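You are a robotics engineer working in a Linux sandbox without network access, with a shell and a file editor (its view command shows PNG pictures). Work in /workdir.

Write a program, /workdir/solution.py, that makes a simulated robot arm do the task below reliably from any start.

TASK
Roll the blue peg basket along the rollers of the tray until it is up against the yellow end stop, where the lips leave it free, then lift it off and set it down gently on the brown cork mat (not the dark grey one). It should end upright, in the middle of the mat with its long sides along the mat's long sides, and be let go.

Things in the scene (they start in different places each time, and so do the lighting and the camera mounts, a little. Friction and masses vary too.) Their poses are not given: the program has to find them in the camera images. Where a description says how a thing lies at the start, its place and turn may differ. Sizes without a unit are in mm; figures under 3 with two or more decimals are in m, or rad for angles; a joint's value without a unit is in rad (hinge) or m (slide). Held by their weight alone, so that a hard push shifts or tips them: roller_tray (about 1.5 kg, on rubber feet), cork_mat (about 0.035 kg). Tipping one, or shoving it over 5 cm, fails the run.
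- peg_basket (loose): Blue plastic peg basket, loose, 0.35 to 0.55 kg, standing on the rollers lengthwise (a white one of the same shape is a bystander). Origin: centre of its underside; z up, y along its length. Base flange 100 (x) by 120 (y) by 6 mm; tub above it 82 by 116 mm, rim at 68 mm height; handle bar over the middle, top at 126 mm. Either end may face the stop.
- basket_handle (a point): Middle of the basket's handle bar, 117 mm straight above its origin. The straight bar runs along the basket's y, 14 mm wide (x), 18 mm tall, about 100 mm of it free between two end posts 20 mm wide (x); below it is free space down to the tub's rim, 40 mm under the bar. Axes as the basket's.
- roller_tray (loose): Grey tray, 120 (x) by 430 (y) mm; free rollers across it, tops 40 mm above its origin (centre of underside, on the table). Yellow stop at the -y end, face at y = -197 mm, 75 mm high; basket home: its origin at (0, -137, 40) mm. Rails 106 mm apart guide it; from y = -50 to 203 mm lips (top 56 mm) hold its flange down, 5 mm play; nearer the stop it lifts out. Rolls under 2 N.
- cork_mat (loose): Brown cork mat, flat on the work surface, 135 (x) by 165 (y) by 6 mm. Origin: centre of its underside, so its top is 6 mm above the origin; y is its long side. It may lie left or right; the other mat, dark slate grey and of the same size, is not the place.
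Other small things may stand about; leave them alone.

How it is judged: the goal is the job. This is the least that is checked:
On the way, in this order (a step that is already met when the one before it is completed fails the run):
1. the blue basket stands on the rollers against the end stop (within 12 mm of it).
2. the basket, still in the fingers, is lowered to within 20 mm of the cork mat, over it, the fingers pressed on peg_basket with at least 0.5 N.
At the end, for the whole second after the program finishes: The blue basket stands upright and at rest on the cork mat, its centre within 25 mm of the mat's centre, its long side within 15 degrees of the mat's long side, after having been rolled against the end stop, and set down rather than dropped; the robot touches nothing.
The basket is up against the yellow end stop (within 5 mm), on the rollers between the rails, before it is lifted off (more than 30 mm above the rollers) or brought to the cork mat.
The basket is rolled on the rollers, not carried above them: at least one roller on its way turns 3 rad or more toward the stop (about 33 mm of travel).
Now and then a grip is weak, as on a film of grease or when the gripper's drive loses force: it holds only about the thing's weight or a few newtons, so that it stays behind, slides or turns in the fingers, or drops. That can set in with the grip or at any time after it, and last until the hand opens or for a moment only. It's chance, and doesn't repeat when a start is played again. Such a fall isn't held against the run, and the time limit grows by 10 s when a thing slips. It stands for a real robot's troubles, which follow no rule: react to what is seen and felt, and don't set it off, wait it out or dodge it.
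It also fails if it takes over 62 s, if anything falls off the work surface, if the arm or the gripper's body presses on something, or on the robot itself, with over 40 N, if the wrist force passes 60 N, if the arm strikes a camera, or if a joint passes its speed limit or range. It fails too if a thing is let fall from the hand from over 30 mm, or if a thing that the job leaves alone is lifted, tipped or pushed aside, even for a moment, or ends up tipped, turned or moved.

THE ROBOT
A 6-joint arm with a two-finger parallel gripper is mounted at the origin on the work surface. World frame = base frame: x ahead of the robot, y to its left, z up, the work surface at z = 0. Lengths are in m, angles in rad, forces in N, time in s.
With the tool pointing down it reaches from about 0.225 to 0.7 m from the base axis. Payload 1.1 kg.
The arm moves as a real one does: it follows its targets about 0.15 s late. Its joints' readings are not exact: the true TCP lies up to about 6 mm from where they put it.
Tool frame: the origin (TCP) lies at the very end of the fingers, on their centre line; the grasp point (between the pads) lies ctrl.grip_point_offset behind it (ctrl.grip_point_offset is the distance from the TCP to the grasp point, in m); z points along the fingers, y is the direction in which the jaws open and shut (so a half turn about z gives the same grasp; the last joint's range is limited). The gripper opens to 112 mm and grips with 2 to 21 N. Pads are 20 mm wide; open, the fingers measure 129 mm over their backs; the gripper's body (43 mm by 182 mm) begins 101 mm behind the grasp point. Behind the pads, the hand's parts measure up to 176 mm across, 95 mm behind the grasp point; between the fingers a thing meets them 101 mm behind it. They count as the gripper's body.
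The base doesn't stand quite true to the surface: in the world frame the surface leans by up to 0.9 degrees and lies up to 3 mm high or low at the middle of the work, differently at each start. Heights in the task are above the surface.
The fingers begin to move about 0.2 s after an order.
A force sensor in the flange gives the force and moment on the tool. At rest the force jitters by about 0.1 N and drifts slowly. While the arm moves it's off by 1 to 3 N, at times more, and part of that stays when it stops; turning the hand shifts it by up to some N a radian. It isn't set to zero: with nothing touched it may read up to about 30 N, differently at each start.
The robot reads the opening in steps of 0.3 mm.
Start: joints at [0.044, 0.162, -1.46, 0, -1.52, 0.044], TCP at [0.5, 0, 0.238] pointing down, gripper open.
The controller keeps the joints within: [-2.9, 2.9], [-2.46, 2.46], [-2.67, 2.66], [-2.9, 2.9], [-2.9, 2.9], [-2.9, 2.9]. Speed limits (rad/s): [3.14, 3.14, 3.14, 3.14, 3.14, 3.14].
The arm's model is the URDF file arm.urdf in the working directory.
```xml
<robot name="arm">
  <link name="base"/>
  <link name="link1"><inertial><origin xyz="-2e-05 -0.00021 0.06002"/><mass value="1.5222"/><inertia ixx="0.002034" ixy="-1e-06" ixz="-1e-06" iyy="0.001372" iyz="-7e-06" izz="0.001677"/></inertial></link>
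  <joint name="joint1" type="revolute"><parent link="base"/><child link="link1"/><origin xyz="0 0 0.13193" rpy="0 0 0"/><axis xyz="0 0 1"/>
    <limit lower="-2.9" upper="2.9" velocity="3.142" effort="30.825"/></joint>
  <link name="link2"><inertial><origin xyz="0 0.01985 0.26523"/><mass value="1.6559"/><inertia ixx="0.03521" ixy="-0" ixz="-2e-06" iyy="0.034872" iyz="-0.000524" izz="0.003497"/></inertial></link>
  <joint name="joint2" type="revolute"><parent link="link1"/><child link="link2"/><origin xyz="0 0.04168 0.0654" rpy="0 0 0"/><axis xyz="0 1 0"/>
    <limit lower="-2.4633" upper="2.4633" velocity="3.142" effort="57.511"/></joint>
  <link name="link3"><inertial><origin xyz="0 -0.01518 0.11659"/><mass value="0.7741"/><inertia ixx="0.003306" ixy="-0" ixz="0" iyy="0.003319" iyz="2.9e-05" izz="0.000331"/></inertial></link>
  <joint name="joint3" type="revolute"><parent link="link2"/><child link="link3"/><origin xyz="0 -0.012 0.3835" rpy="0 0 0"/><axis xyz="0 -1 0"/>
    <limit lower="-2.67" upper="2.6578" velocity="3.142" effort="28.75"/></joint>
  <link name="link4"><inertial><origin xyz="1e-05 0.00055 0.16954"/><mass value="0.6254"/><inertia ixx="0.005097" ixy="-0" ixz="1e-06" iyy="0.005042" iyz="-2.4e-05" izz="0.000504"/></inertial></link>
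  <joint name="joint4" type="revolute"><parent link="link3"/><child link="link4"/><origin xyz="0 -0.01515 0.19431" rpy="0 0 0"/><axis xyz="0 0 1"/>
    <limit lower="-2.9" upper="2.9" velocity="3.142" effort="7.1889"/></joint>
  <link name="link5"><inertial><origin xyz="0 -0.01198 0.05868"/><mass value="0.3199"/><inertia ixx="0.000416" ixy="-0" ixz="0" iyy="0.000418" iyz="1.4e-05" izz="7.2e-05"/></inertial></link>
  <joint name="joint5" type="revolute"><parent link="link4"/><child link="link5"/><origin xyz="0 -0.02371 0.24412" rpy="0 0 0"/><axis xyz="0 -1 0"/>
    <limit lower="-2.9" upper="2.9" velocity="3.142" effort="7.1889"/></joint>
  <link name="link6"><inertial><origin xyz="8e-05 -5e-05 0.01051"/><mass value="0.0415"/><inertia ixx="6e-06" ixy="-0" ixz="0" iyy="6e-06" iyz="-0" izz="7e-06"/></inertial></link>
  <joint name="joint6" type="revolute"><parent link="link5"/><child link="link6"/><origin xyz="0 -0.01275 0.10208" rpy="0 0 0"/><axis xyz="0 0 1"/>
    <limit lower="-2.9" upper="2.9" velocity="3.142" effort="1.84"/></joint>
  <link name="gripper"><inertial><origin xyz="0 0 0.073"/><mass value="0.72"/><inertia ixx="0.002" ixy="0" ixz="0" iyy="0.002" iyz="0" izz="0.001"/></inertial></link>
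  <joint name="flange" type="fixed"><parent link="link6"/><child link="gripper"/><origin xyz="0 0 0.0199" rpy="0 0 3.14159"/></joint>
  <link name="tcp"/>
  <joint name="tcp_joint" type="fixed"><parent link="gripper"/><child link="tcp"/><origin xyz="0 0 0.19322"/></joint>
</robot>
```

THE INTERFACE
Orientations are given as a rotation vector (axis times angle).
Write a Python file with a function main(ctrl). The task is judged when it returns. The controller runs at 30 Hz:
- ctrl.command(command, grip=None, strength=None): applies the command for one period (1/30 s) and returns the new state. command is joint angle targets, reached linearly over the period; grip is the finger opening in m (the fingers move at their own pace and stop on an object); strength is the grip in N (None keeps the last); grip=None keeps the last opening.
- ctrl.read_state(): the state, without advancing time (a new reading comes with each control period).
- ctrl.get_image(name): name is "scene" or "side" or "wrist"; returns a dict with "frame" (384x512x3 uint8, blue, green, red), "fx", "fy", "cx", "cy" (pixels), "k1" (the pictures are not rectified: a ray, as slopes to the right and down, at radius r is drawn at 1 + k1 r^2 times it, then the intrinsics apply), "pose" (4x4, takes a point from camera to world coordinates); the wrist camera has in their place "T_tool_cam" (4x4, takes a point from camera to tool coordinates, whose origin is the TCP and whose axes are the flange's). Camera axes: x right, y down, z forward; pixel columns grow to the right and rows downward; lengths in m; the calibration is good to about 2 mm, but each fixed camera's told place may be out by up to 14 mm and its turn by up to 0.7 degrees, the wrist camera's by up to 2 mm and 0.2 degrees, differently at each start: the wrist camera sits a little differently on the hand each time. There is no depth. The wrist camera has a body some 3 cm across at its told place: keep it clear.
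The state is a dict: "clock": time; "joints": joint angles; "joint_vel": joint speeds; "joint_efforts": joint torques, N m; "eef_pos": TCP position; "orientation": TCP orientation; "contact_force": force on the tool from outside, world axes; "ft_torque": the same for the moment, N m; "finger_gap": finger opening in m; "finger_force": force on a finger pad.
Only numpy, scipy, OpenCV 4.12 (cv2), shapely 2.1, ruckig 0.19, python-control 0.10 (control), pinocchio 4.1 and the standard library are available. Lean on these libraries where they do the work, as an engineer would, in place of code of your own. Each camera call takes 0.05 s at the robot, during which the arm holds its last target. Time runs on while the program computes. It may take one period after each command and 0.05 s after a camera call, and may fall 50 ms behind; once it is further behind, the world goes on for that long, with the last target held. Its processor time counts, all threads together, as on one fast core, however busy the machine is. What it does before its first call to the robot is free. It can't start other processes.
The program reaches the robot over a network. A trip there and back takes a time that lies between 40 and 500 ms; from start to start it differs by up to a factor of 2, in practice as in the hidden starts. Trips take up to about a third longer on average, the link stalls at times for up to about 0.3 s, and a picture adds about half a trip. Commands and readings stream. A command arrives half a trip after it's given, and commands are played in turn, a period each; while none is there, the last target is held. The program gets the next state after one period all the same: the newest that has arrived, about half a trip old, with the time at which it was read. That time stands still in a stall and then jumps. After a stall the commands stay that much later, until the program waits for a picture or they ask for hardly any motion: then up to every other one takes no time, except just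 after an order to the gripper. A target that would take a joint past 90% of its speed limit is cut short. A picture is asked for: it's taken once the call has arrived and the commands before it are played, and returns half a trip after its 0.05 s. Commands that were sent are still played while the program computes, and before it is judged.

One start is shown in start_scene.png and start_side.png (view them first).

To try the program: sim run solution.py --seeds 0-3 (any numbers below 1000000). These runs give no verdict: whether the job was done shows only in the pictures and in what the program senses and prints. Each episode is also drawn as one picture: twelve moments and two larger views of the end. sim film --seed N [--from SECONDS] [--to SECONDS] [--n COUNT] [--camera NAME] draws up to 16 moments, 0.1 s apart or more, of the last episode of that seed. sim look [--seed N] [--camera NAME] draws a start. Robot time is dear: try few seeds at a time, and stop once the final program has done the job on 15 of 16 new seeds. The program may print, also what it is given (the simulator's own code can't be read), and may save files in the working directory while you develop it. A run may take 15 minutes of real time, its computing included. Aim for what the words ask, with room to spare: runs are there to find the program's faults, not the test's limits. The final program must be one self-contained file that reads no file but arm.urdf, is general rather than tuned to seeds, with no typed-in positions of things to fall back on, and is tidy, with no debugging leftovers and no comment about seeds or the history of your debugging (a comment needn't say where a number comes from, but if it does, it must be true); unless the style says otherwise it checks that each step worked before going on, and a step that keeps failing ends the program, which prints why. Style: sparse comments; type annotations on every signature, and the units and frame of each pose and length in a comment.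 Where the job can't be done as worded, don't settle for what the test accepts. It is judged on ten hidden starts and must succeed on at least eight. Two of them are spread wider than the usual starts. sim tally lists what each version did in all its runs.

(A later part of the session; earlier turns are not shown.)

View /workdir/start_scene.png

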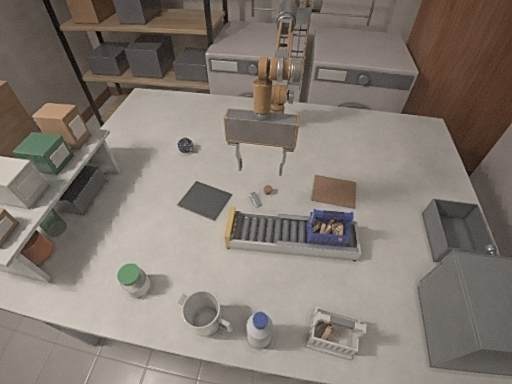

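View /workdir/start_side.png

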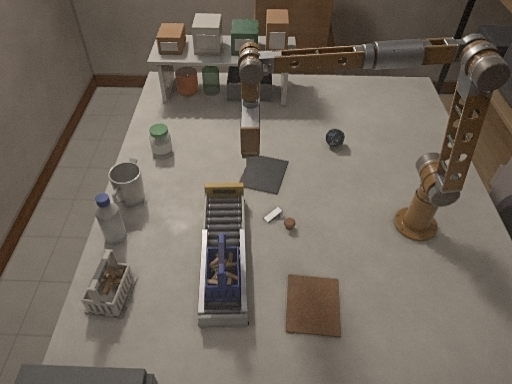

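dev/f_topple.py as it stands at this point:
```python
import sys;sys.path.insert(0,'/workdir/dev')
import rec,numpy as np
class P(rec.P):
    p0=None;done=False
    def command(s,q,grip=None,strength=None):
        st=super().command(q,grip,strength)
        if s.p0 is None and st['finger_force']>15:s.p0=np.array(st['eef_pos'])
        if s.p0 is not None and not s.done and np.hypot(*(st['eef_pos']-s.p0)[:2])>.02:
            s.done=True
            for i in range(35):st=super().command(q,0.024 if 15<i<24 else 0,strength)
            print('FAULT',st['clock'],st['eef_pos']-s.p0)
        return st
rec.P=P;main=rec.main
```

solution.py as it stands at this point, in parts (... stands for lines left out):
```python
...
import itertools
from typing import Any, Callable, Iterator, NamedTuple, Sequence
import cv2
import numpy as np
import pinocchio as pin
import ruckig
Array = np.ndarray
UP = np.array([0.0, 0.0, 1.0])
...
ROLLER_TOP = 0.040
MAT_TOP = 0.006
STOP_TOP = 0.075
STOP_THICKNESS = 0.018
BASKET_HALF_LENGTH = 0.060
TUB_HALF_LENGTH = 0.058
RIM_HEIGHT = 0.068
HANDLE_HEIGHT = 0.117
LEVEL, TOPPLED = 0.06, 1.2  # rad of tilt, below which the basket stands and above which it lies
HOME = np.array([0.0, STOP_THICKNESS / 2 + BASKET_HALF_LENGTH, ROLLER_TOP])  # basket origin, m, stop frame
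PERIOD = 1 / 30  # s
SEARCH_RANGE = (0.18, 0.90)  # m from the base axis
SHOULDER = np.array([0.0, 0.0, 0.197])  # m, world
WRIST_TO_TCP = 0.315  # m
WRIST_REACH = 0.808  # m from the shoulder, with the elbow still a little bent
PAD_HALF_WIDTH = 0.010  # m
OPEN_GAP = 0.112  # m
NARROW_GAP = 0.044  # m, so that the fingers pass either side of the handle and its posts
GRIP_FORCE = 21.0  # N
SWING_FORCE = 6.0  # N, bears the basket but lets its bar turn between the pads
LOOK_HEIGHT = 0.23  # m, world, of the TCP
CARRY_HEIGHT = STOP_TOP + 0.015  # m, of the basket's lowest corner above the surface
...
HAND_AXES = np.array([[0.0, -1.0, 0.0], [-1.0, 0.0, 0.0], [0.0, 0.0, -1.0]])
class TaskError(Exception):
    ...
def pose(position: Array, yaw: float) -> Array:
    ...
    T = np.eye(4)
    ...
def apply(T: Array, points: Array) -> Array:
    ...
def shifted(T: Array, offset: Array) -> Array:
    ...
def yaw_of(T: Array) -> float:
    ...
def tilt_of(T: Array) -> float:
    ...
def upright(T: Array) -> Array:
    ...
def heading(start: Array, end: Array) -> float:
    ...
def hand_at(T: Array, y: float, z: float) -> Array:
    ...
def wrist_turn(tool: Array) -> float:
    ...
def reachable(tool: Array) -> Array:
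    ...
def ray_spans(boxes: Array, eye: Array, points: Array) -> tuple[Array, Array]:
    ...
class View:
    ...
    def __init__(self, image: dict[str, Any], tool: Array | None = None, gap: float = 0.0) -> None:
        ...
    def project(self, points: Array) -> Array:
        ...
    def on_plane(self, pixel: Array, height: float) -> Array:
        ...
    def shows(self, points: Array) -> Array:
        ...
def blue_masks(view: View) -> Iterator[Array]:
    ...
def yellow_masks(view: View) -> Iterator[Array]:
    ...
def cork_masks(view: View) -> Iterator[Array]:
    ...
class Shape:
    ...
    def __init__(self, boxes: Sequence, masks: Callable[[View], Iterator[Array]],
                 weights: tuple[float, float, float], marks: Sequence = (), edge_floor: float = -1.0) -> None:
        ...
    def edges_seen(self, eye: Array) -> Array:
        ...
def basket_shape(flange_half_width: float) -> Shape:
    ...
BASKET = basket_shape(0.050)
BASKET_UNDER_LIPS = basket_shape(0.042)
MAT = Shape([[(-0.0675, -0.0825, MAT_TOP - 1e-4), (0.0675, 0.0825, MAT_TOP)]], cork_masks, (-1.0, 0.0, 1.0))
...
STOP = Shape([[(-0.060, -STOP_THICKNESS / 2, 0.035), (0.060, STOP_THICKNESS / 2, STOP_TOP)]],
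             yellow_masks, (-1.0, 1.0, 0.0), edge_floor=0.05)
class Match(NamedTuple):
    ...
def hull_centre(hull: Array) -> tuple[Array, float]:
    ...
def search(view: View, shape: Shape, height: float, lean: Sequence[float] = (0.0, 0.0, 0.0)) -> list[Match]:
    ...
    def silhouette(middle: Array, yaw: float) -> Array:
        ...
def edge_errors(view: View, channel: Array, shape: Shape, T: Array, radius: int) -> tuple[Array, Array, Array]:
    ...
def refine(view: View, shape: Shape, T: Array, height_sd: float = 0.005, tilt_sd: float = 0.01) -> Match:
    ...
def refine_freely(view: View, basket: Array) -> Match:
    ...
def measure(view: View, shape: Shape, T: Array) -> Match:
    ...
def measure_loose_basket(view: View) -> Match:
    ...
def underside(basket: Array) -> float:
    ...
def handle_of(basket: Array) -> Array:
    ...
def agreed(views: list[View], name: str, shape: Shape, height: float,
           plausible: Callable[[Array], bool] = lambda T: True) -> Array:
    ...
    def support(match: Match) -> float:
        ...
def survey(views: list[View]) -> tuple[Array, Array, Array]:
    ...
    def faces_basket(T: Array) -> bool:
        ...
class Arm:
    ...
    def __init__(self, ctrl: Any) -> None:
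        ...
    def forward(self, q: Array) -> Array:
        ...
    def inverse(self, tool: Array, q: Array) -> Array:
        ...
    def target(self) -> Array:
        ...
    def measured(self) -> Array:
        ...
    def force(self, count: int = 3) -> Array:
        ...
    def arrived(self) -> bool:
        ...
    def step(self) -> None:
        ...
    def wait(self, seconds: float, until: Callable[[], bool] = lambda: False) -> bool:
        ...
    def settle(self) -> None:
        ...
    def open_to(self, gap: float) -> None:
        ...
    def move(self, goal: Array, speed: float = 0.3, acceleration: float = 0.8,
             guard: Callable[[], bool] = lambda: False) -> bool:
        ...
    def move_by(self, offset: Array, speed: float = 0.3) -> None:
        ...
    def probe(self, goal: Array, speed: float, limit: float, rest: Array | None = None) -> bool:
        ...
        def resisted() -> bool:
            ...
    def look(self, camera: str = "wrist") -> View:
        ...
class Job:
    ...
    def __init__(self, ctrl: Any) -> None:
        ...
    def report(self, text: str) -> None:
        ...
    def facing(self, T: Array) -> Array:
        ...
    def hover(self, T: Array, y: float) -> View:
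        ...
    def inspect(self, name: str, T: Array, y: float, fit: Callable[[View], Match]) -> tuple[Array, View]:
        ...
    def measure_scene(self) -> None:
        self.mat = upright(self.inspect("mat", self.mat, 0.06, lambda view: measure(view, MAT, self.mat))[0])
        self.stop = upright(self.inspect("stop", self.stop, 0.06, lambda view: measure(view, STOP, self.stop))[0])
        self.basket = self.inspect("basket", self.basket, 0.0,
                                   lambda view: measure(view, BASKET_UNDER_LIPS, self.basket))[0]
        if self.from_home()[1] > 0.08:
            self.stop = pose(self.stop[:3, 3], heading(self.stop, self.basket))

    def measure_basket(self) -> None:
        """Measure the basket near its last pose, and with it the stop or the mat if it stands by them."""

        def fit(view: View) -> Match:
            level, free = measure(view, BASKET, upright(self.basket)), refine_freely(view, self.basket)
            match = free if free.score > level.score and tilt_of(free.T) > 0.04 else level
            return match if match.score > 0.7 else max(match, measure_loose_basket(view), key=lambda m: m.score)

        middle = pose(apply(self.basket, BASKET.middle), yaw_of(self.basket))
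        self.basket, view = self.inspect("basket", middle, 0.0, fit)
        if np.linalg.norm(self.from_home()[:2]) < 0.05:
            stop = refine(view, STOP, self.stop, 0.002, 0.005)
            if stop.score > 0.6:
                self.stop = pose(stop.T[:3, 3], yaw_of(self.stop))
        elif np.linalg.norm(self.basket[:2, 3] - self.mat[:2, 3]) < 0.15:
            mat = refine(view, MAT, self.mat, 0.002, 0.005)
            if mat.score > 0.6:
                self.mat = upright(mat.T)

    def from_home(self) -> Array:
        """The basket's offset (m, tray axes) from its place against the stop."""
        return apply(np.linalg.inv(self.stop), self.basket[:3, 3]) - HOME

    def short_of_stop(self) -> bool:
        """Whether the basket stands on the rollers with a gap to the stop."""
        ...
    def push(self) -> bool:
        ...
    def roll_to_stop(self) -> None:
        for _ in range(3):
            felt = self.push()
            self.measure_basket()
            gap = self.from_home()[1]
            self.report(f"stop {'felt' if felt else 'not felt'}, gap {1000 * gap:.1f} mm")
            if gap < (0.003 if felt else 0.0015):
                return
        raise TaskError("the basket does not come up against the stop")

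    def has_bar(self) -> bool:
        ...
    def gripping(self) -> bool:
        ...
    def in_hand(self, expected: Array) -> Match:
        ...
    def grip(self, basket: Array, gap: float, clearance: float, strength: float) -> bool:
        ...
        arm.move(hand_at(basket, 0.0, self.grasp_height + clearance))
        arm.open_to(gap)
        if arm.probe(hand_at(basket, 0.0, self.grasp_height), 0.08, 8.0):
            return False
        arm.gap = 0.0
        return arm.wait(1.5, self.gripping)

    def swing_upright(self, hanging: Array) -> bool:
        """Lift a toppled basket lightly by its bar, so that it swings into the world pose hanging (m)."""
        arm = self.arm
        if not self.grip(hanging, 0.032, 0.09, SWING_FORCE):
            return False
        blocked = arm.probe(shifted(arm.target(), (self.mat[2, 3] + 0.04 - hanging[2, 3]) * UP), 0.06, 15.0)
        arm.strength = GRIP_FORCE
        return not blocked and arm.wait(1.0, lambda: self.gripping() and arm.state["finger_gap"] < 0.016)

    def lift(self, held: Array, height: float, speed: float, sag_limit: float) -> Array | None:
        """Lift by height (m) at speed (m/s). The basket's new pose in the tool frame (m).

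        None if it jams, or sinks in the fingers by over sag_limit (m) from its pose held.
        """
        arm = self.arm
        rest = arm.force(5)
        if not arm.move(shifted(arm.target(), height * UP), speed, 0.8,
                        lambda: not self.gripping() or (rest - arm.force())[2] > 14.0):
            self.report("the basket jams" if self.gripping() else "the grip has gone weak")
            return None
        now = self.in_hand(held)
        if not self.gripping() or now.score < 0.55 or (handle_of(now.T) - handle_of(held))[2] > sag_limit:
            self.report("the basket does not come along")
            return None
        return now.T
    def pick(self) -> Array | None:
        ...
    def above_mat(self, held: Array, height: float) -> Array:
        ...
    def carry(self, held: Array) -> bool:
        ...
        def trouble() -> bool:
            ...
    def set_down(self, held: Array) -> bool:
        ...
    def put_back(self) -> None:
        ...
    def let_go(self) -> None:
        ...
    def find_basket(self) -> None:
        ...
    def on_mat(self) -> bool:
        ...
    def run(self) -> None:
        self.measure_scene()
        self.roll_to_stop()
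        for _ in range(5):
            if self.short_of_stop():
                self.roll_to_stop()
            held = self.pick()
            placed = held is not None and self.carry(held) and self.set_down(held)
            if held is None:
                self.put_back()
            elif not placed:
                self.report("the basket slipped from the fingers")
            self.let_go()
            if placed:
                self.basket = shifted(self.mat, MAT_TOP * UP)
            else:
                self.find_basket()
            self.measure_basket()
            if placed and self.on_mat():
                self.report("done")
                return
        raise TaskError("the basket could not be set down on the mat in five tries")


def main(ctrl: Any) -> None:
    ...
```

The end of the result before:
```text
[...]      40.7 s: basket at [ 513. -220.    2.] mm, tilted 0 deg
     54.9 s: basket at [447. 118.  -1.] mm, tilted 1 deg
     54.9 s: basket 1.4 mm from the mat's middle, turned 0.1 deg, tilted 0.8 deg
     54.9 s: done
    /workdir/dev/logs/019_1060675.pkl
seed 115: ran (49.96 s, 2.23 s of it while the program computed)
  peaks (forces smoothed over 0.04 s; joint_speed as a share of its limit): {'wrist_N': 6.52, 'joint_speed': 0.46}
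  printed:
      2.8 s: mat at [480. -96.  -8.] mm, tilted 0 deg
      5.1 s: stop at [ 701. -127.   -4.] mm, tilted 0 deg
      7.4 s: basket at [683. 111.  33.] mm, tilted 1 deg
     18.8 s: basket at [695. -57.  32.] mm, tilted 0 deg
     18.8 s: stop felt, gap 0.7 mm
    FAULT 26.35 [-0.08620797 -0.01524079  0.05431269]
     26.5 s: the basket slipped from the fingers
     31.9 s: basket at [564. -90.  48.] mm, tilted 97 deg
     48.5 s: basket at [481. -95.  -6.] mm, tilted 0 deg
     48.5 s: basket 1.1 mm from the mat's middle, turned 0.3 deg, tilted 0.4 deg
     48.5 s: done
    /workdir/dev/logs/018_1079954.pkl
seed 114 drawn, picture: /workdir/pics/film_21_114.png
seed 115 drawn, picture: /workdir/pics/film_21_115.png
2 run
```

```bash
cd /workdir; python3 dev/plot.py 19 20 35; sim film --seed 115 --from 34 --to 42 --n 12 --camera side
```

View /workdir/dev/a.png

View /workdir/dev/b.png

View /workdir/pics/film_21_115.png

```text
picture: /workdir/pics/part_5_115.png
```

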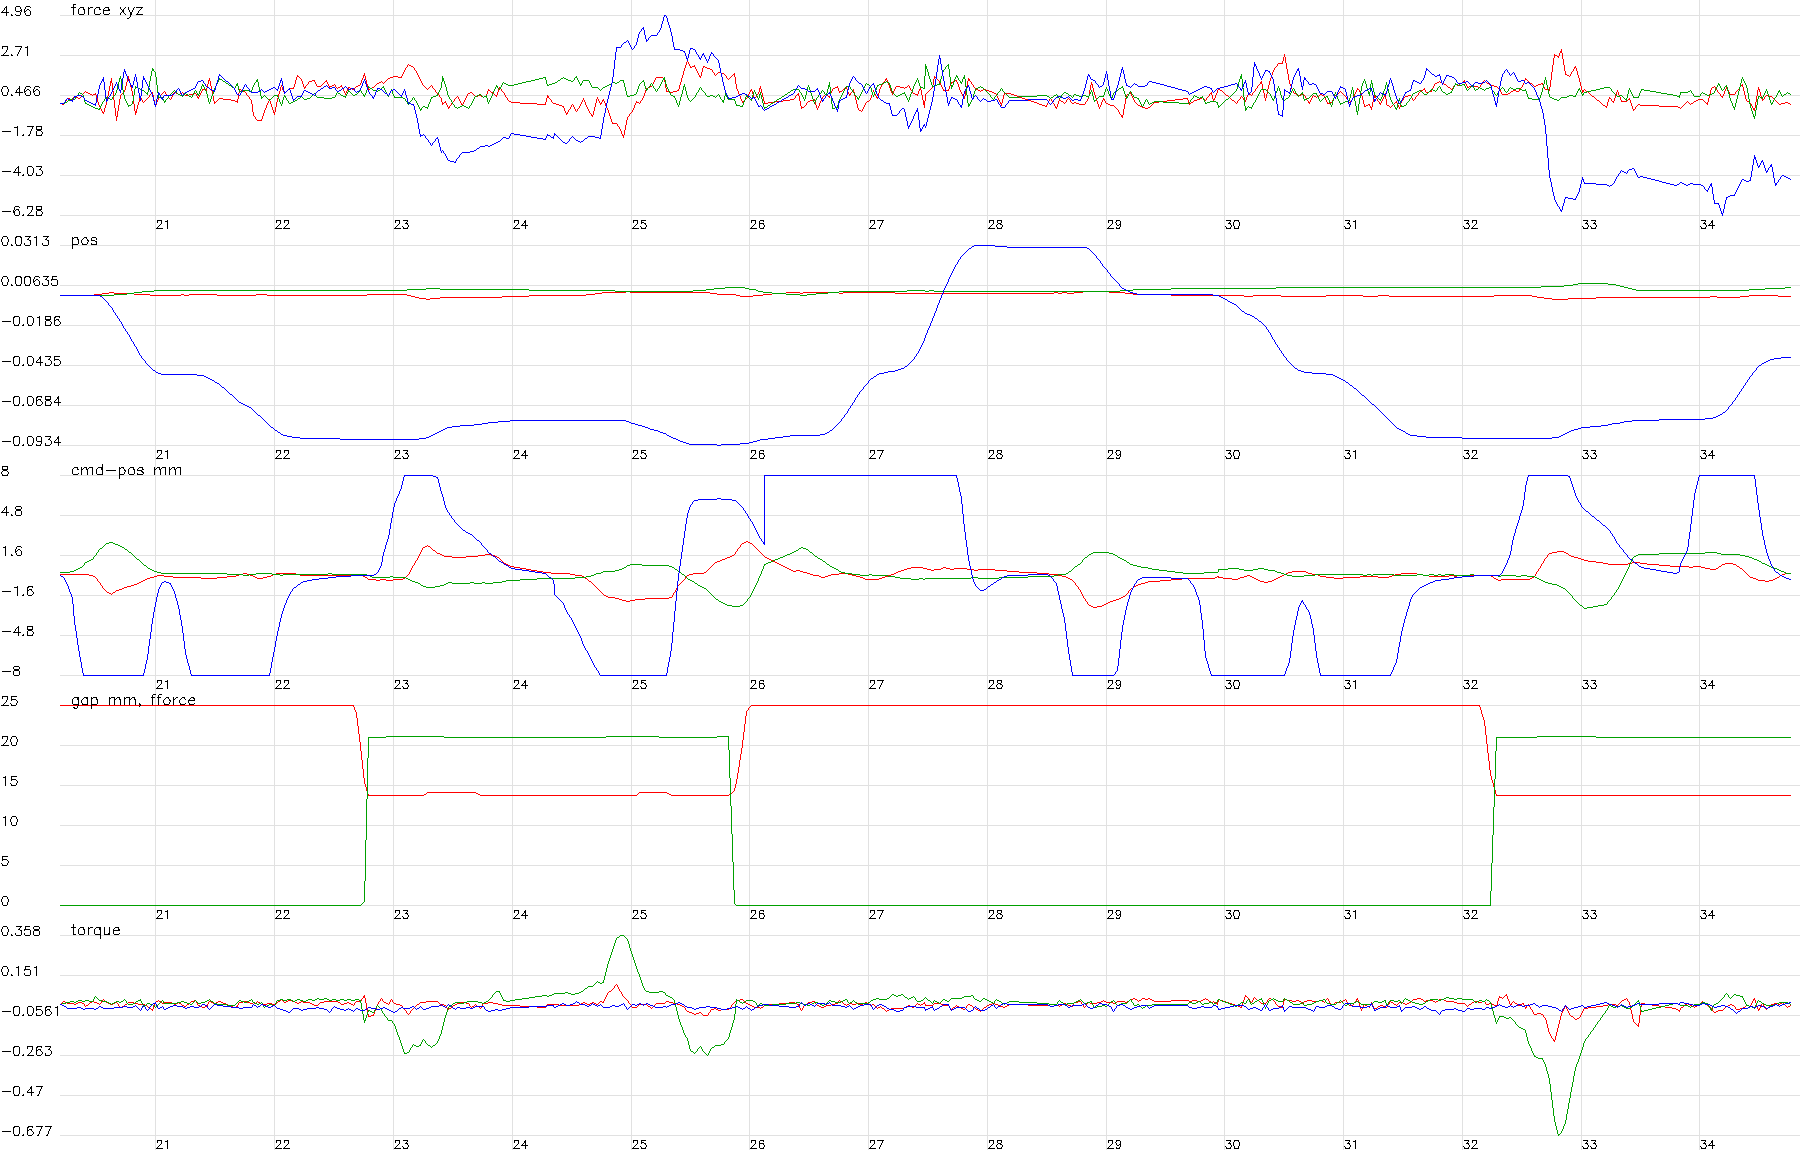

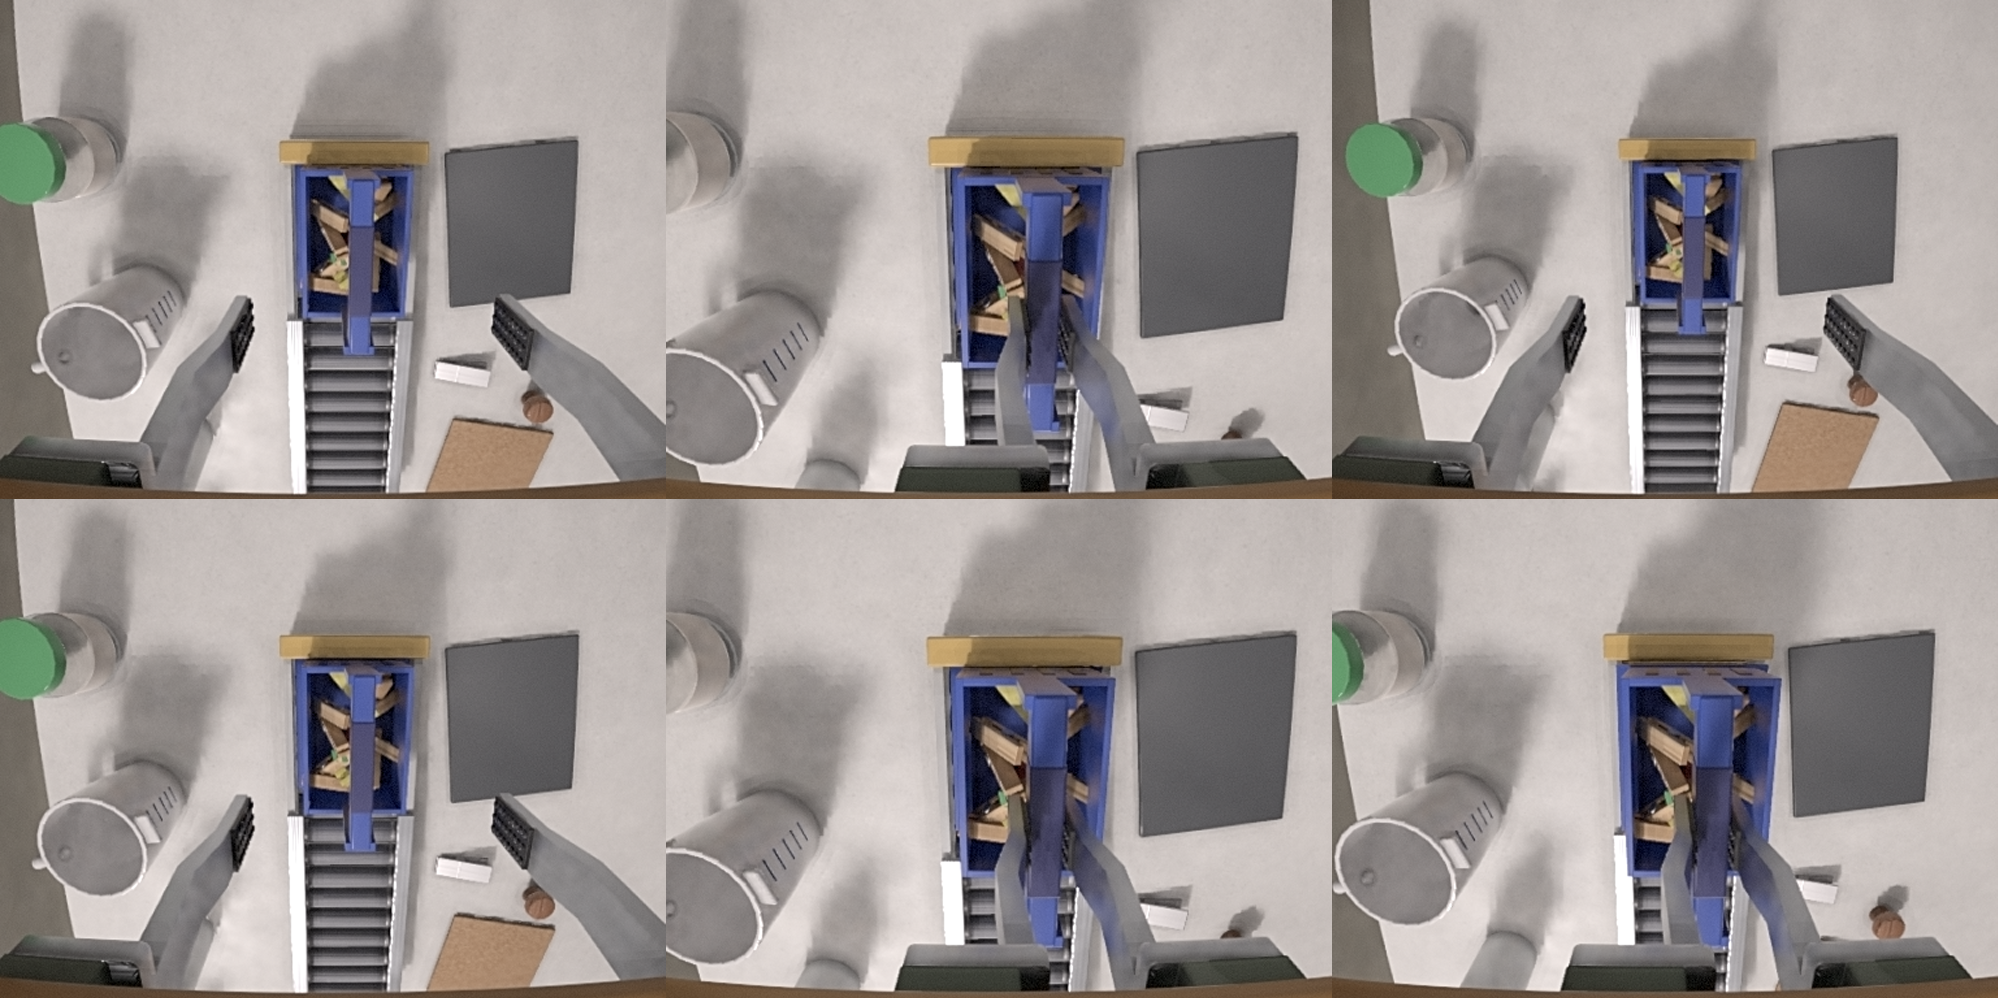

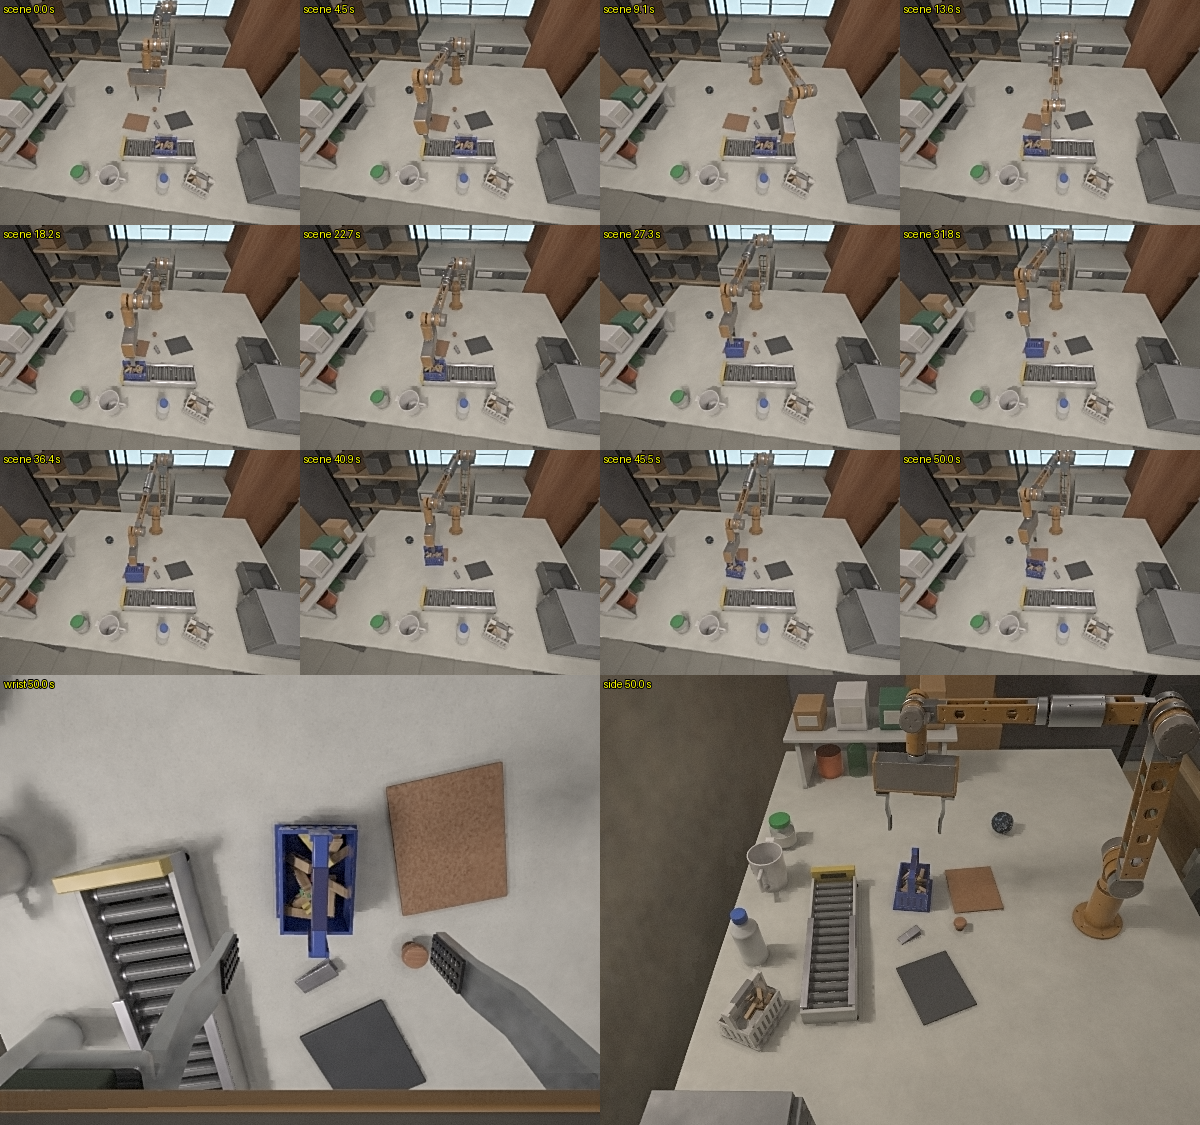

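```bash
cd /workdir; python3 dev/plot.py 18 26 50; cp dev/b.png dev/c.png; sim film --seed 115 --from 35.5 --to 39.5 --n 12 --camera wrist
cat > dev/t9.py <<'E'
import sys,pickle,glob,time;sys.path.insert(0,'.');sys.path.insert(0,'dev')
import solution as V,numpy as np,cv2,pinocchio as pin
np.set_printoptions(precision=4,suppress=True,linewidth=200)
def view(x):
    n,i,s=x
    if n!='wrist':return V.View(i)
    T=np.eye(4);T[:3,:3]=pin.exp3(np.array(s['orientation']));T[:3,3]=s['eef_pos'];return V.View(i,T,s['finger_gap'])
for f in sorted(glob.glob('dev/logs/*')):
    ims,log=pickle.load(open(f,'rb'));b,st,m=V.survey([view(ims[0]),view(ims[1])])
    m=V.measure(view(ims[2]),V.MAT,m).T;r=V.refine(view(ims[-1]),V.MAT,m,.002,.005);r2=V.refine(view(ims[-2]),V.MAT,m,.002,.005)
    print(f[9:12],round(r.score,2),(r.T-m)[:3,3],round(r2.score,2),(r2.T-m)[:3,3])
E
python3 dev/t9.py
```

View /workdir/dev/c.png

View /workdir/pics/part_6_115.png

```text
picture: /workdir/pics/part_6_115.png
000 0.82 [ 0.0003 -0.0002 -0.0004] 0.7 [-0.0001  0.     -0.0002]
001 0.85 [ 0.0002  0.0003 -0.0009] 0.73 [-0.      0.0013 -0.0001]
002 0.88 [0.0001 0.0001 0.    ] 0.73 [-0.0003  0.0005  0.0001]
003 0.83 [ 0.      0.0001 -0.001 ] 0.7 [-0.0001  0.0006 -0.0008]
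004 0.89 [-0.0005  0.0005 -0.0013] 0.69 [-0.0003  0.0014 -0.0005]
005 0.85 [-0.0002  0.0001 -0.0009] 0.7 [-0.0003  0.0004 -0.0001]
006 0.83 [-0.     -0.0001 -0.0005] 0.7 [ 0.0001  0.0003 -0.0001]
007 0.82 [ 0.0003  0.0007 -0.001 ] 0.71 [ 0.0003  0.0012 -0.0009]
008 0.83 [-0.0002 -0.     -0.    ] 0.71 [-0.0005  0.0002  0.0004]
009 0.82 [ 0.0002  0.0003 -0.0004] 0.93 [-0.0005  0.001   0.0023]
010 0.85 [ 0.0003  0.     -0.0005] 0.72 [0.0002 0.0007 0.    ]
011 0.88 [-0.0001 -0.0001 -0.0008] 0.72 [-0.0002  0.0005 -0.    ]
012 0.85 [-0.0001  0.0001 -0.0008] 0.7 [-0.0003  0.0007 -0.    ]
013 0.0 [0. 0. 0.] 0.93 [ 0.0024 -0.0014 -0.0002]
014 0.87 [ 0.0002  0.0004 -0.0012] 0.71 [-0.0002  0.0009 -0.0003]
015 0.9 [ 0.0003 -0.0004 -0.0015] 0.73 [-0.0001  0.0005 -0.0003]
016 0.86 [ 0.0002  0.0003 -0.0002] 0.7 [0.0003 0.0006 0.0002]
017 0.94 [ 0.0003 -0.0003 -0.0015] 0.71 [ 0.0003  0.0007 -0.0002]
018 0.0 [0. 0. 0.] 0.0 [0. 0. 0.]
019 0.97 [ 0.0003 -0.0002 -0.0013] 0.71 [-0.0001  0.0006 -0.0002]
```

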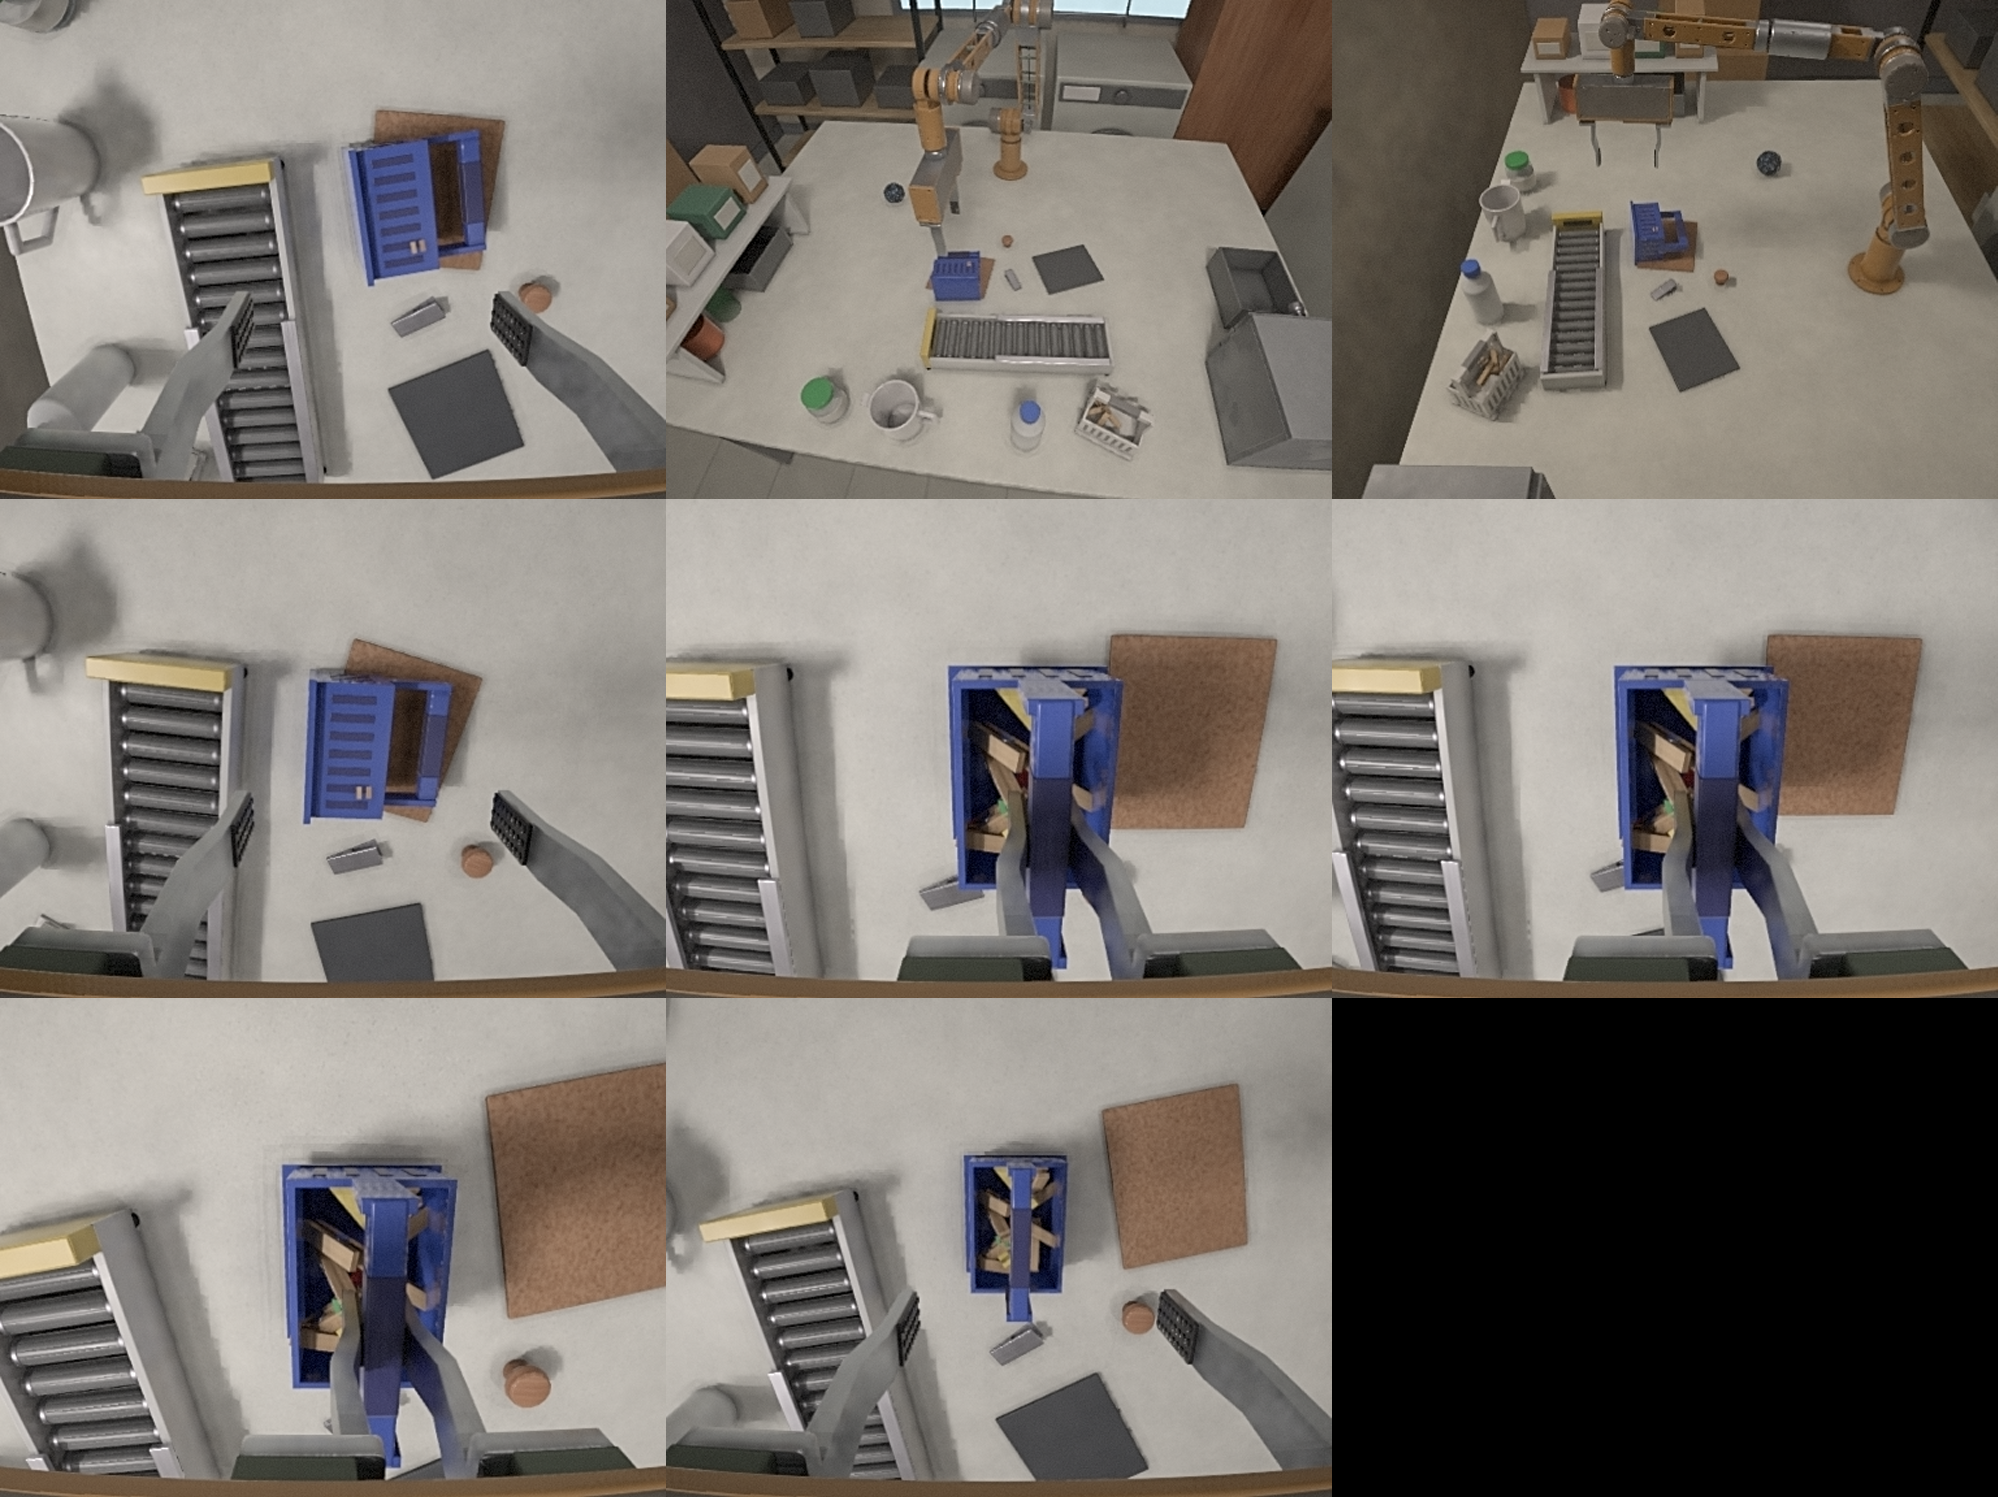

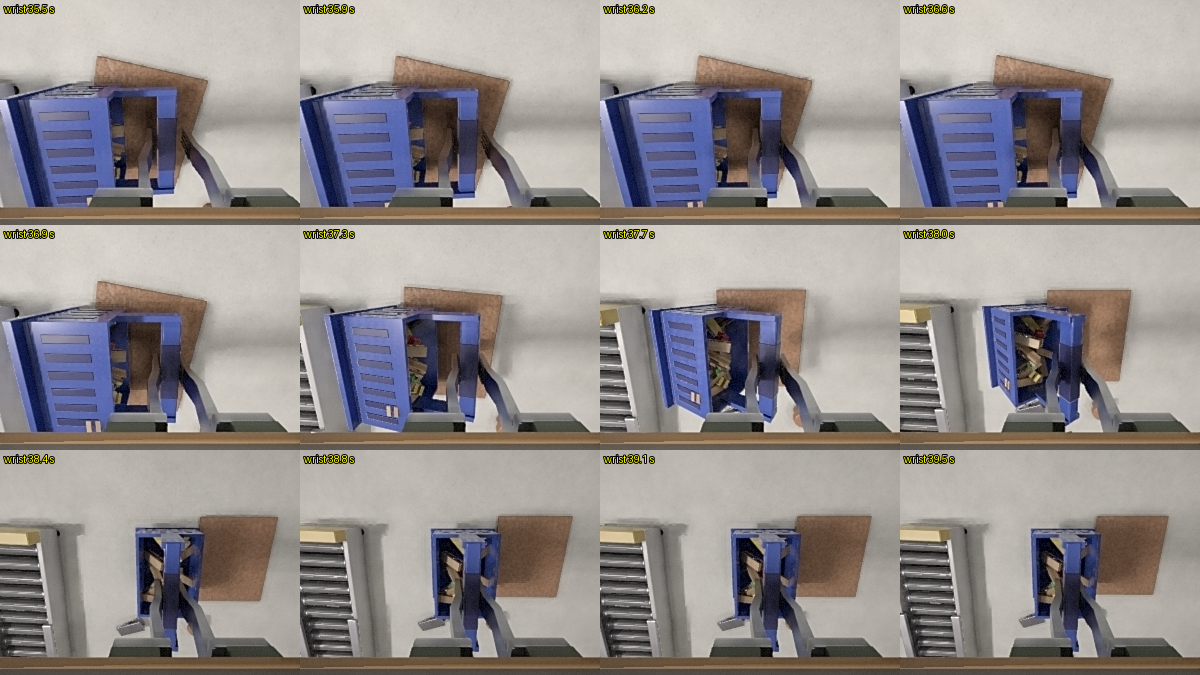

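```bash
cd /workdir; python3 - <<'E'
s=open('solution.py').read()
def rep(a,b):
    global s
    assert s.count(a)==1,(s.count(a),a)
    s=s.replace(a,b)
a=s.index("    def swing_upright");b=s.index("    def lift(")
s=s[:a]+'''    def swing_upright(self, hanging: Array) -> bool:
        """Raise a toppled basket lightly by its bar; hanging is a level world pose (m) with the same bar."""
        arm = self.arm
        if not self.grip(hanging, 0.032, 0.09, SWING_FORCE):
            return False
        # Turn it about the flange edge it lies on, so that the edge drags nothing along.
        edge = min(apply(self.basket, np.array([[-0.05, 0.0, 0.0], [0.05, 0.0, 0.0]])), key=lambda point: point[2])
        spoke = handle_of(self.basket) - edge
        axis = np.cross(spoke, UP)
        turn = axis / np.linalg.norm(axis) * np.arccos(spoke[2] / np.linalg.norm(spoke))
        path = [pin.exp3(share * turn) @ spoke - spoke for share in (0.25, 0.5, 0.75, 1.0)]
        path.append(path[-1] + 0.06 * UP)
        grasp, rest = arm.target(), arm.force(5)
        raised = all(arm.move(shifted(grasp, offset), 0.1, guard=lambda: np.linalg.norm(arm.force() - rest) > 14.0)
                     for offset in path)
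        arm.wait(1.0, lambda: arm.state["finger_gap"] < 0.016)
        arm.strength = GRIP_FORCE
        return raised and arm.wait(1.0, lambda: self.gripping() and arm.state["finger_gap"] < 0.016)

'''+s[b:]
rep('''    def measure_basket(self) -> None:
        """Measure the basket near its last pose, and with it the stop or the mat if it stands by them."""
''','''    def measure_basket(self) -> View:
        """Measure the basket near its last pose, and with it the stop if it stands there."""
''')
a=s.index("        elif np.linalg.norm(self.basket[:2, 3] - self.mat");b=s.index("    def from_home")
s=s[:a]+'''        return view

    def remeasure_mat(self, view: View) -> bool:
        """Follow the mat, which a falling basket may have shifted. False if the view does not show it."""
        match = measure(view, MAT, self.mat)
        if match.score > 0.68:
            self.mat = upright(match.T)
        return match.score > 0.68

'''+s[b:]
rep('''            self.measure_basket()
            if placed and self.on_mat():
''','''            view = self.measure_basket()
            by_mat = np.linalg.norm(self.basket[:2, 3] - self.mat[:2, 3]) < 0.12
            mat_seen = by_mat and self.remeasure_mat(view)
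            if placed and by_mat and not (mat_seen or self.remeasure_mat(self.hover(self.mat, -0.04))):
                raise TaskError("the cork mat is not to be seen under the basket")
            if placed and self.on_mat():
''')
open('solution.py','w').write(s)
E
cat > dev/t9.py <<'E'
import sys,pickle,glob,time;sys.path.insert(0,'.');sys.path.insert(0,'dev')
import solution as V,numpy as np,cv2,pinocchio as pin
np.set_printoptions(precision=4,suppress=True,linewidth=200)
def view(x):
    n,i,s=x
    if n!='wrist':return V.View(i)
    T=np.eye(4);T[:3,:3]=pin.exp3(np.array(s['orientation']));T[:3,3]=s['eef_pos'];return V.View(i,T,s['finger_gap'])
for f in sorted(glob.glob('dev/logs/*')):
    ims,log=pickle.load(open(f,'rb'));b,st,m=V.survey([view(ims[0]),view(ims[1])])
    m=V.measure(view(ims[2]),V.MAT,m).T;r=V.measure(view(ims[-1]),V.MAT,m);r2=V.measure(view(ims[-1]),V.MAT,m@V.pose(np.array([.025,.02,0]),.2))
    print(f[9:12],round(r.score,2),(r.T-m)[:3,3],round(r2.score,2),(r2.T-m)[:3,3])
E
python3 dev/t9.py;  sim run dev/f_topple.py --seeds 115
```

```text
000 0.82 [ 0.0003 -0.0002 -0.0007] 0.82 [ 0.0003 -0.0002 -0.0008]
001 0.85 [ 0.0001  0.0003 -0.0014] 0.85 [ 0.0002  0.0003 -0.0014]
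002 0.88 [ 0.0001  0.0001 -0.    ] 0.88 [0.0001 0.0001 0.    ]
003 0.83 [-0.      0.0001 -0.0015] 0.83 [-0.      0.0001 -0.0015]
004 0.92 [-0.0006  0.0005 -0.0021] 0.92 [-0.0005  0.0005 -0.0021]
005 0.85 [-0.0002  0.0001 -0.0014] 0.85 [-0.0002  0.0001 -0.0014]
006 0.83 [-0.     -0.0001 -0.0008] 0.83 [-0.     -0.0001 -0.0007]
007 0.83 [ 0.0002  0.0007 -0.0014] 0.83 [ 0.0002  0.0007 -0.0014]
008 0.83 [-0.0002 -0.     -0.0001] 0.83 [-0.0002 -0.     -0.0001]
009 0.82 [ 0.0002  0.0003 -0.0006] 0.82 [ 0.0001  0.0003 -0.0006]
010 0.85 [ 0.0003  0.     -0.0007] 0.85 [ 0.0003  0.     -0.0008]
011 0.88 [-0.0001 -0.0001 -0.0011] 0.88 [-0.0001 -0.0001 -0.0011]
012 0.85 [-0.0001  0.0001 -0.001 ] 0.85 [-0.0001  0.0001 -0.001 ]
013 0.0 [0. 0. 0.] 0.0 [ 0.0245  0.0206 -0.    ]
014 0.89 [ 0.0002  0.0005 -0.0017] 0.89 [ 0.0002  0.0005 -0.0018]
015 0.94 [ 0.0002 -0.0004 -0.0023] 0.94 [ 0.0002 -0.0004 -0.0023]
016 0.86 [ 0.0002  0.0003 -0.0002] 0.86 [ 0.0002  0.0003 -0.0003]
017 0.95 [ 0.0002 -0.0003 -0.0022] 0.95 [ 0.0002 -0.0003 -0.0022]
018 0.0 [0. 0. 0.] 0.24 [ 0.0296 -0.0077 -0.0001]
019 0.96 [ 0.0003 -0.0002 -0.0018] 0.96 [ 0.0003 -0.0002 -0.0019]
seed 115: ran (60.1 s, 2.28 s of it while the program computed)
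  peaks (forces smoothed over 0.04 s; joint_speed as a share of its limit): {'wrist_N': 6.03, 'joint_speed': 0.46}
  printed:
      2.8 s: mat at [480. -96.  -8.] mm, tilted 0 deg
      5.1 s: stop at [ 701. -127.   -4.] mm, tilted 0 deg
      7.4 s: basket at [683. 111.  33.] mm, tilted 1 deg
     18.8 s: basket at [695. -57.  32.] mm, tilted 0 deg
     18.8 s: stop felt, gap 0.7 mm
     22.9 s: the basket does not come along
     27.8 s: basket at [696. -57.  32.] mm, tilted 0 deg
    FAULT 35.0167 [-0.0959011  -0.01492985  0.05367507]
     35.1 s: the basket slipped from the fingers
     40.6 s: basket at [557. -99.  48.] mm, tilted 97 deg
     57.4 s: basket at [480. -97.  -1.] mm, tilted 5 deg
    Gave up: the cork mat is not to be seen under the basket
    /workdir/dev/logs/020_1079954.pkl
seed 115 drawn, picture: /workdir/pics/film_22_115.png
1 run
```

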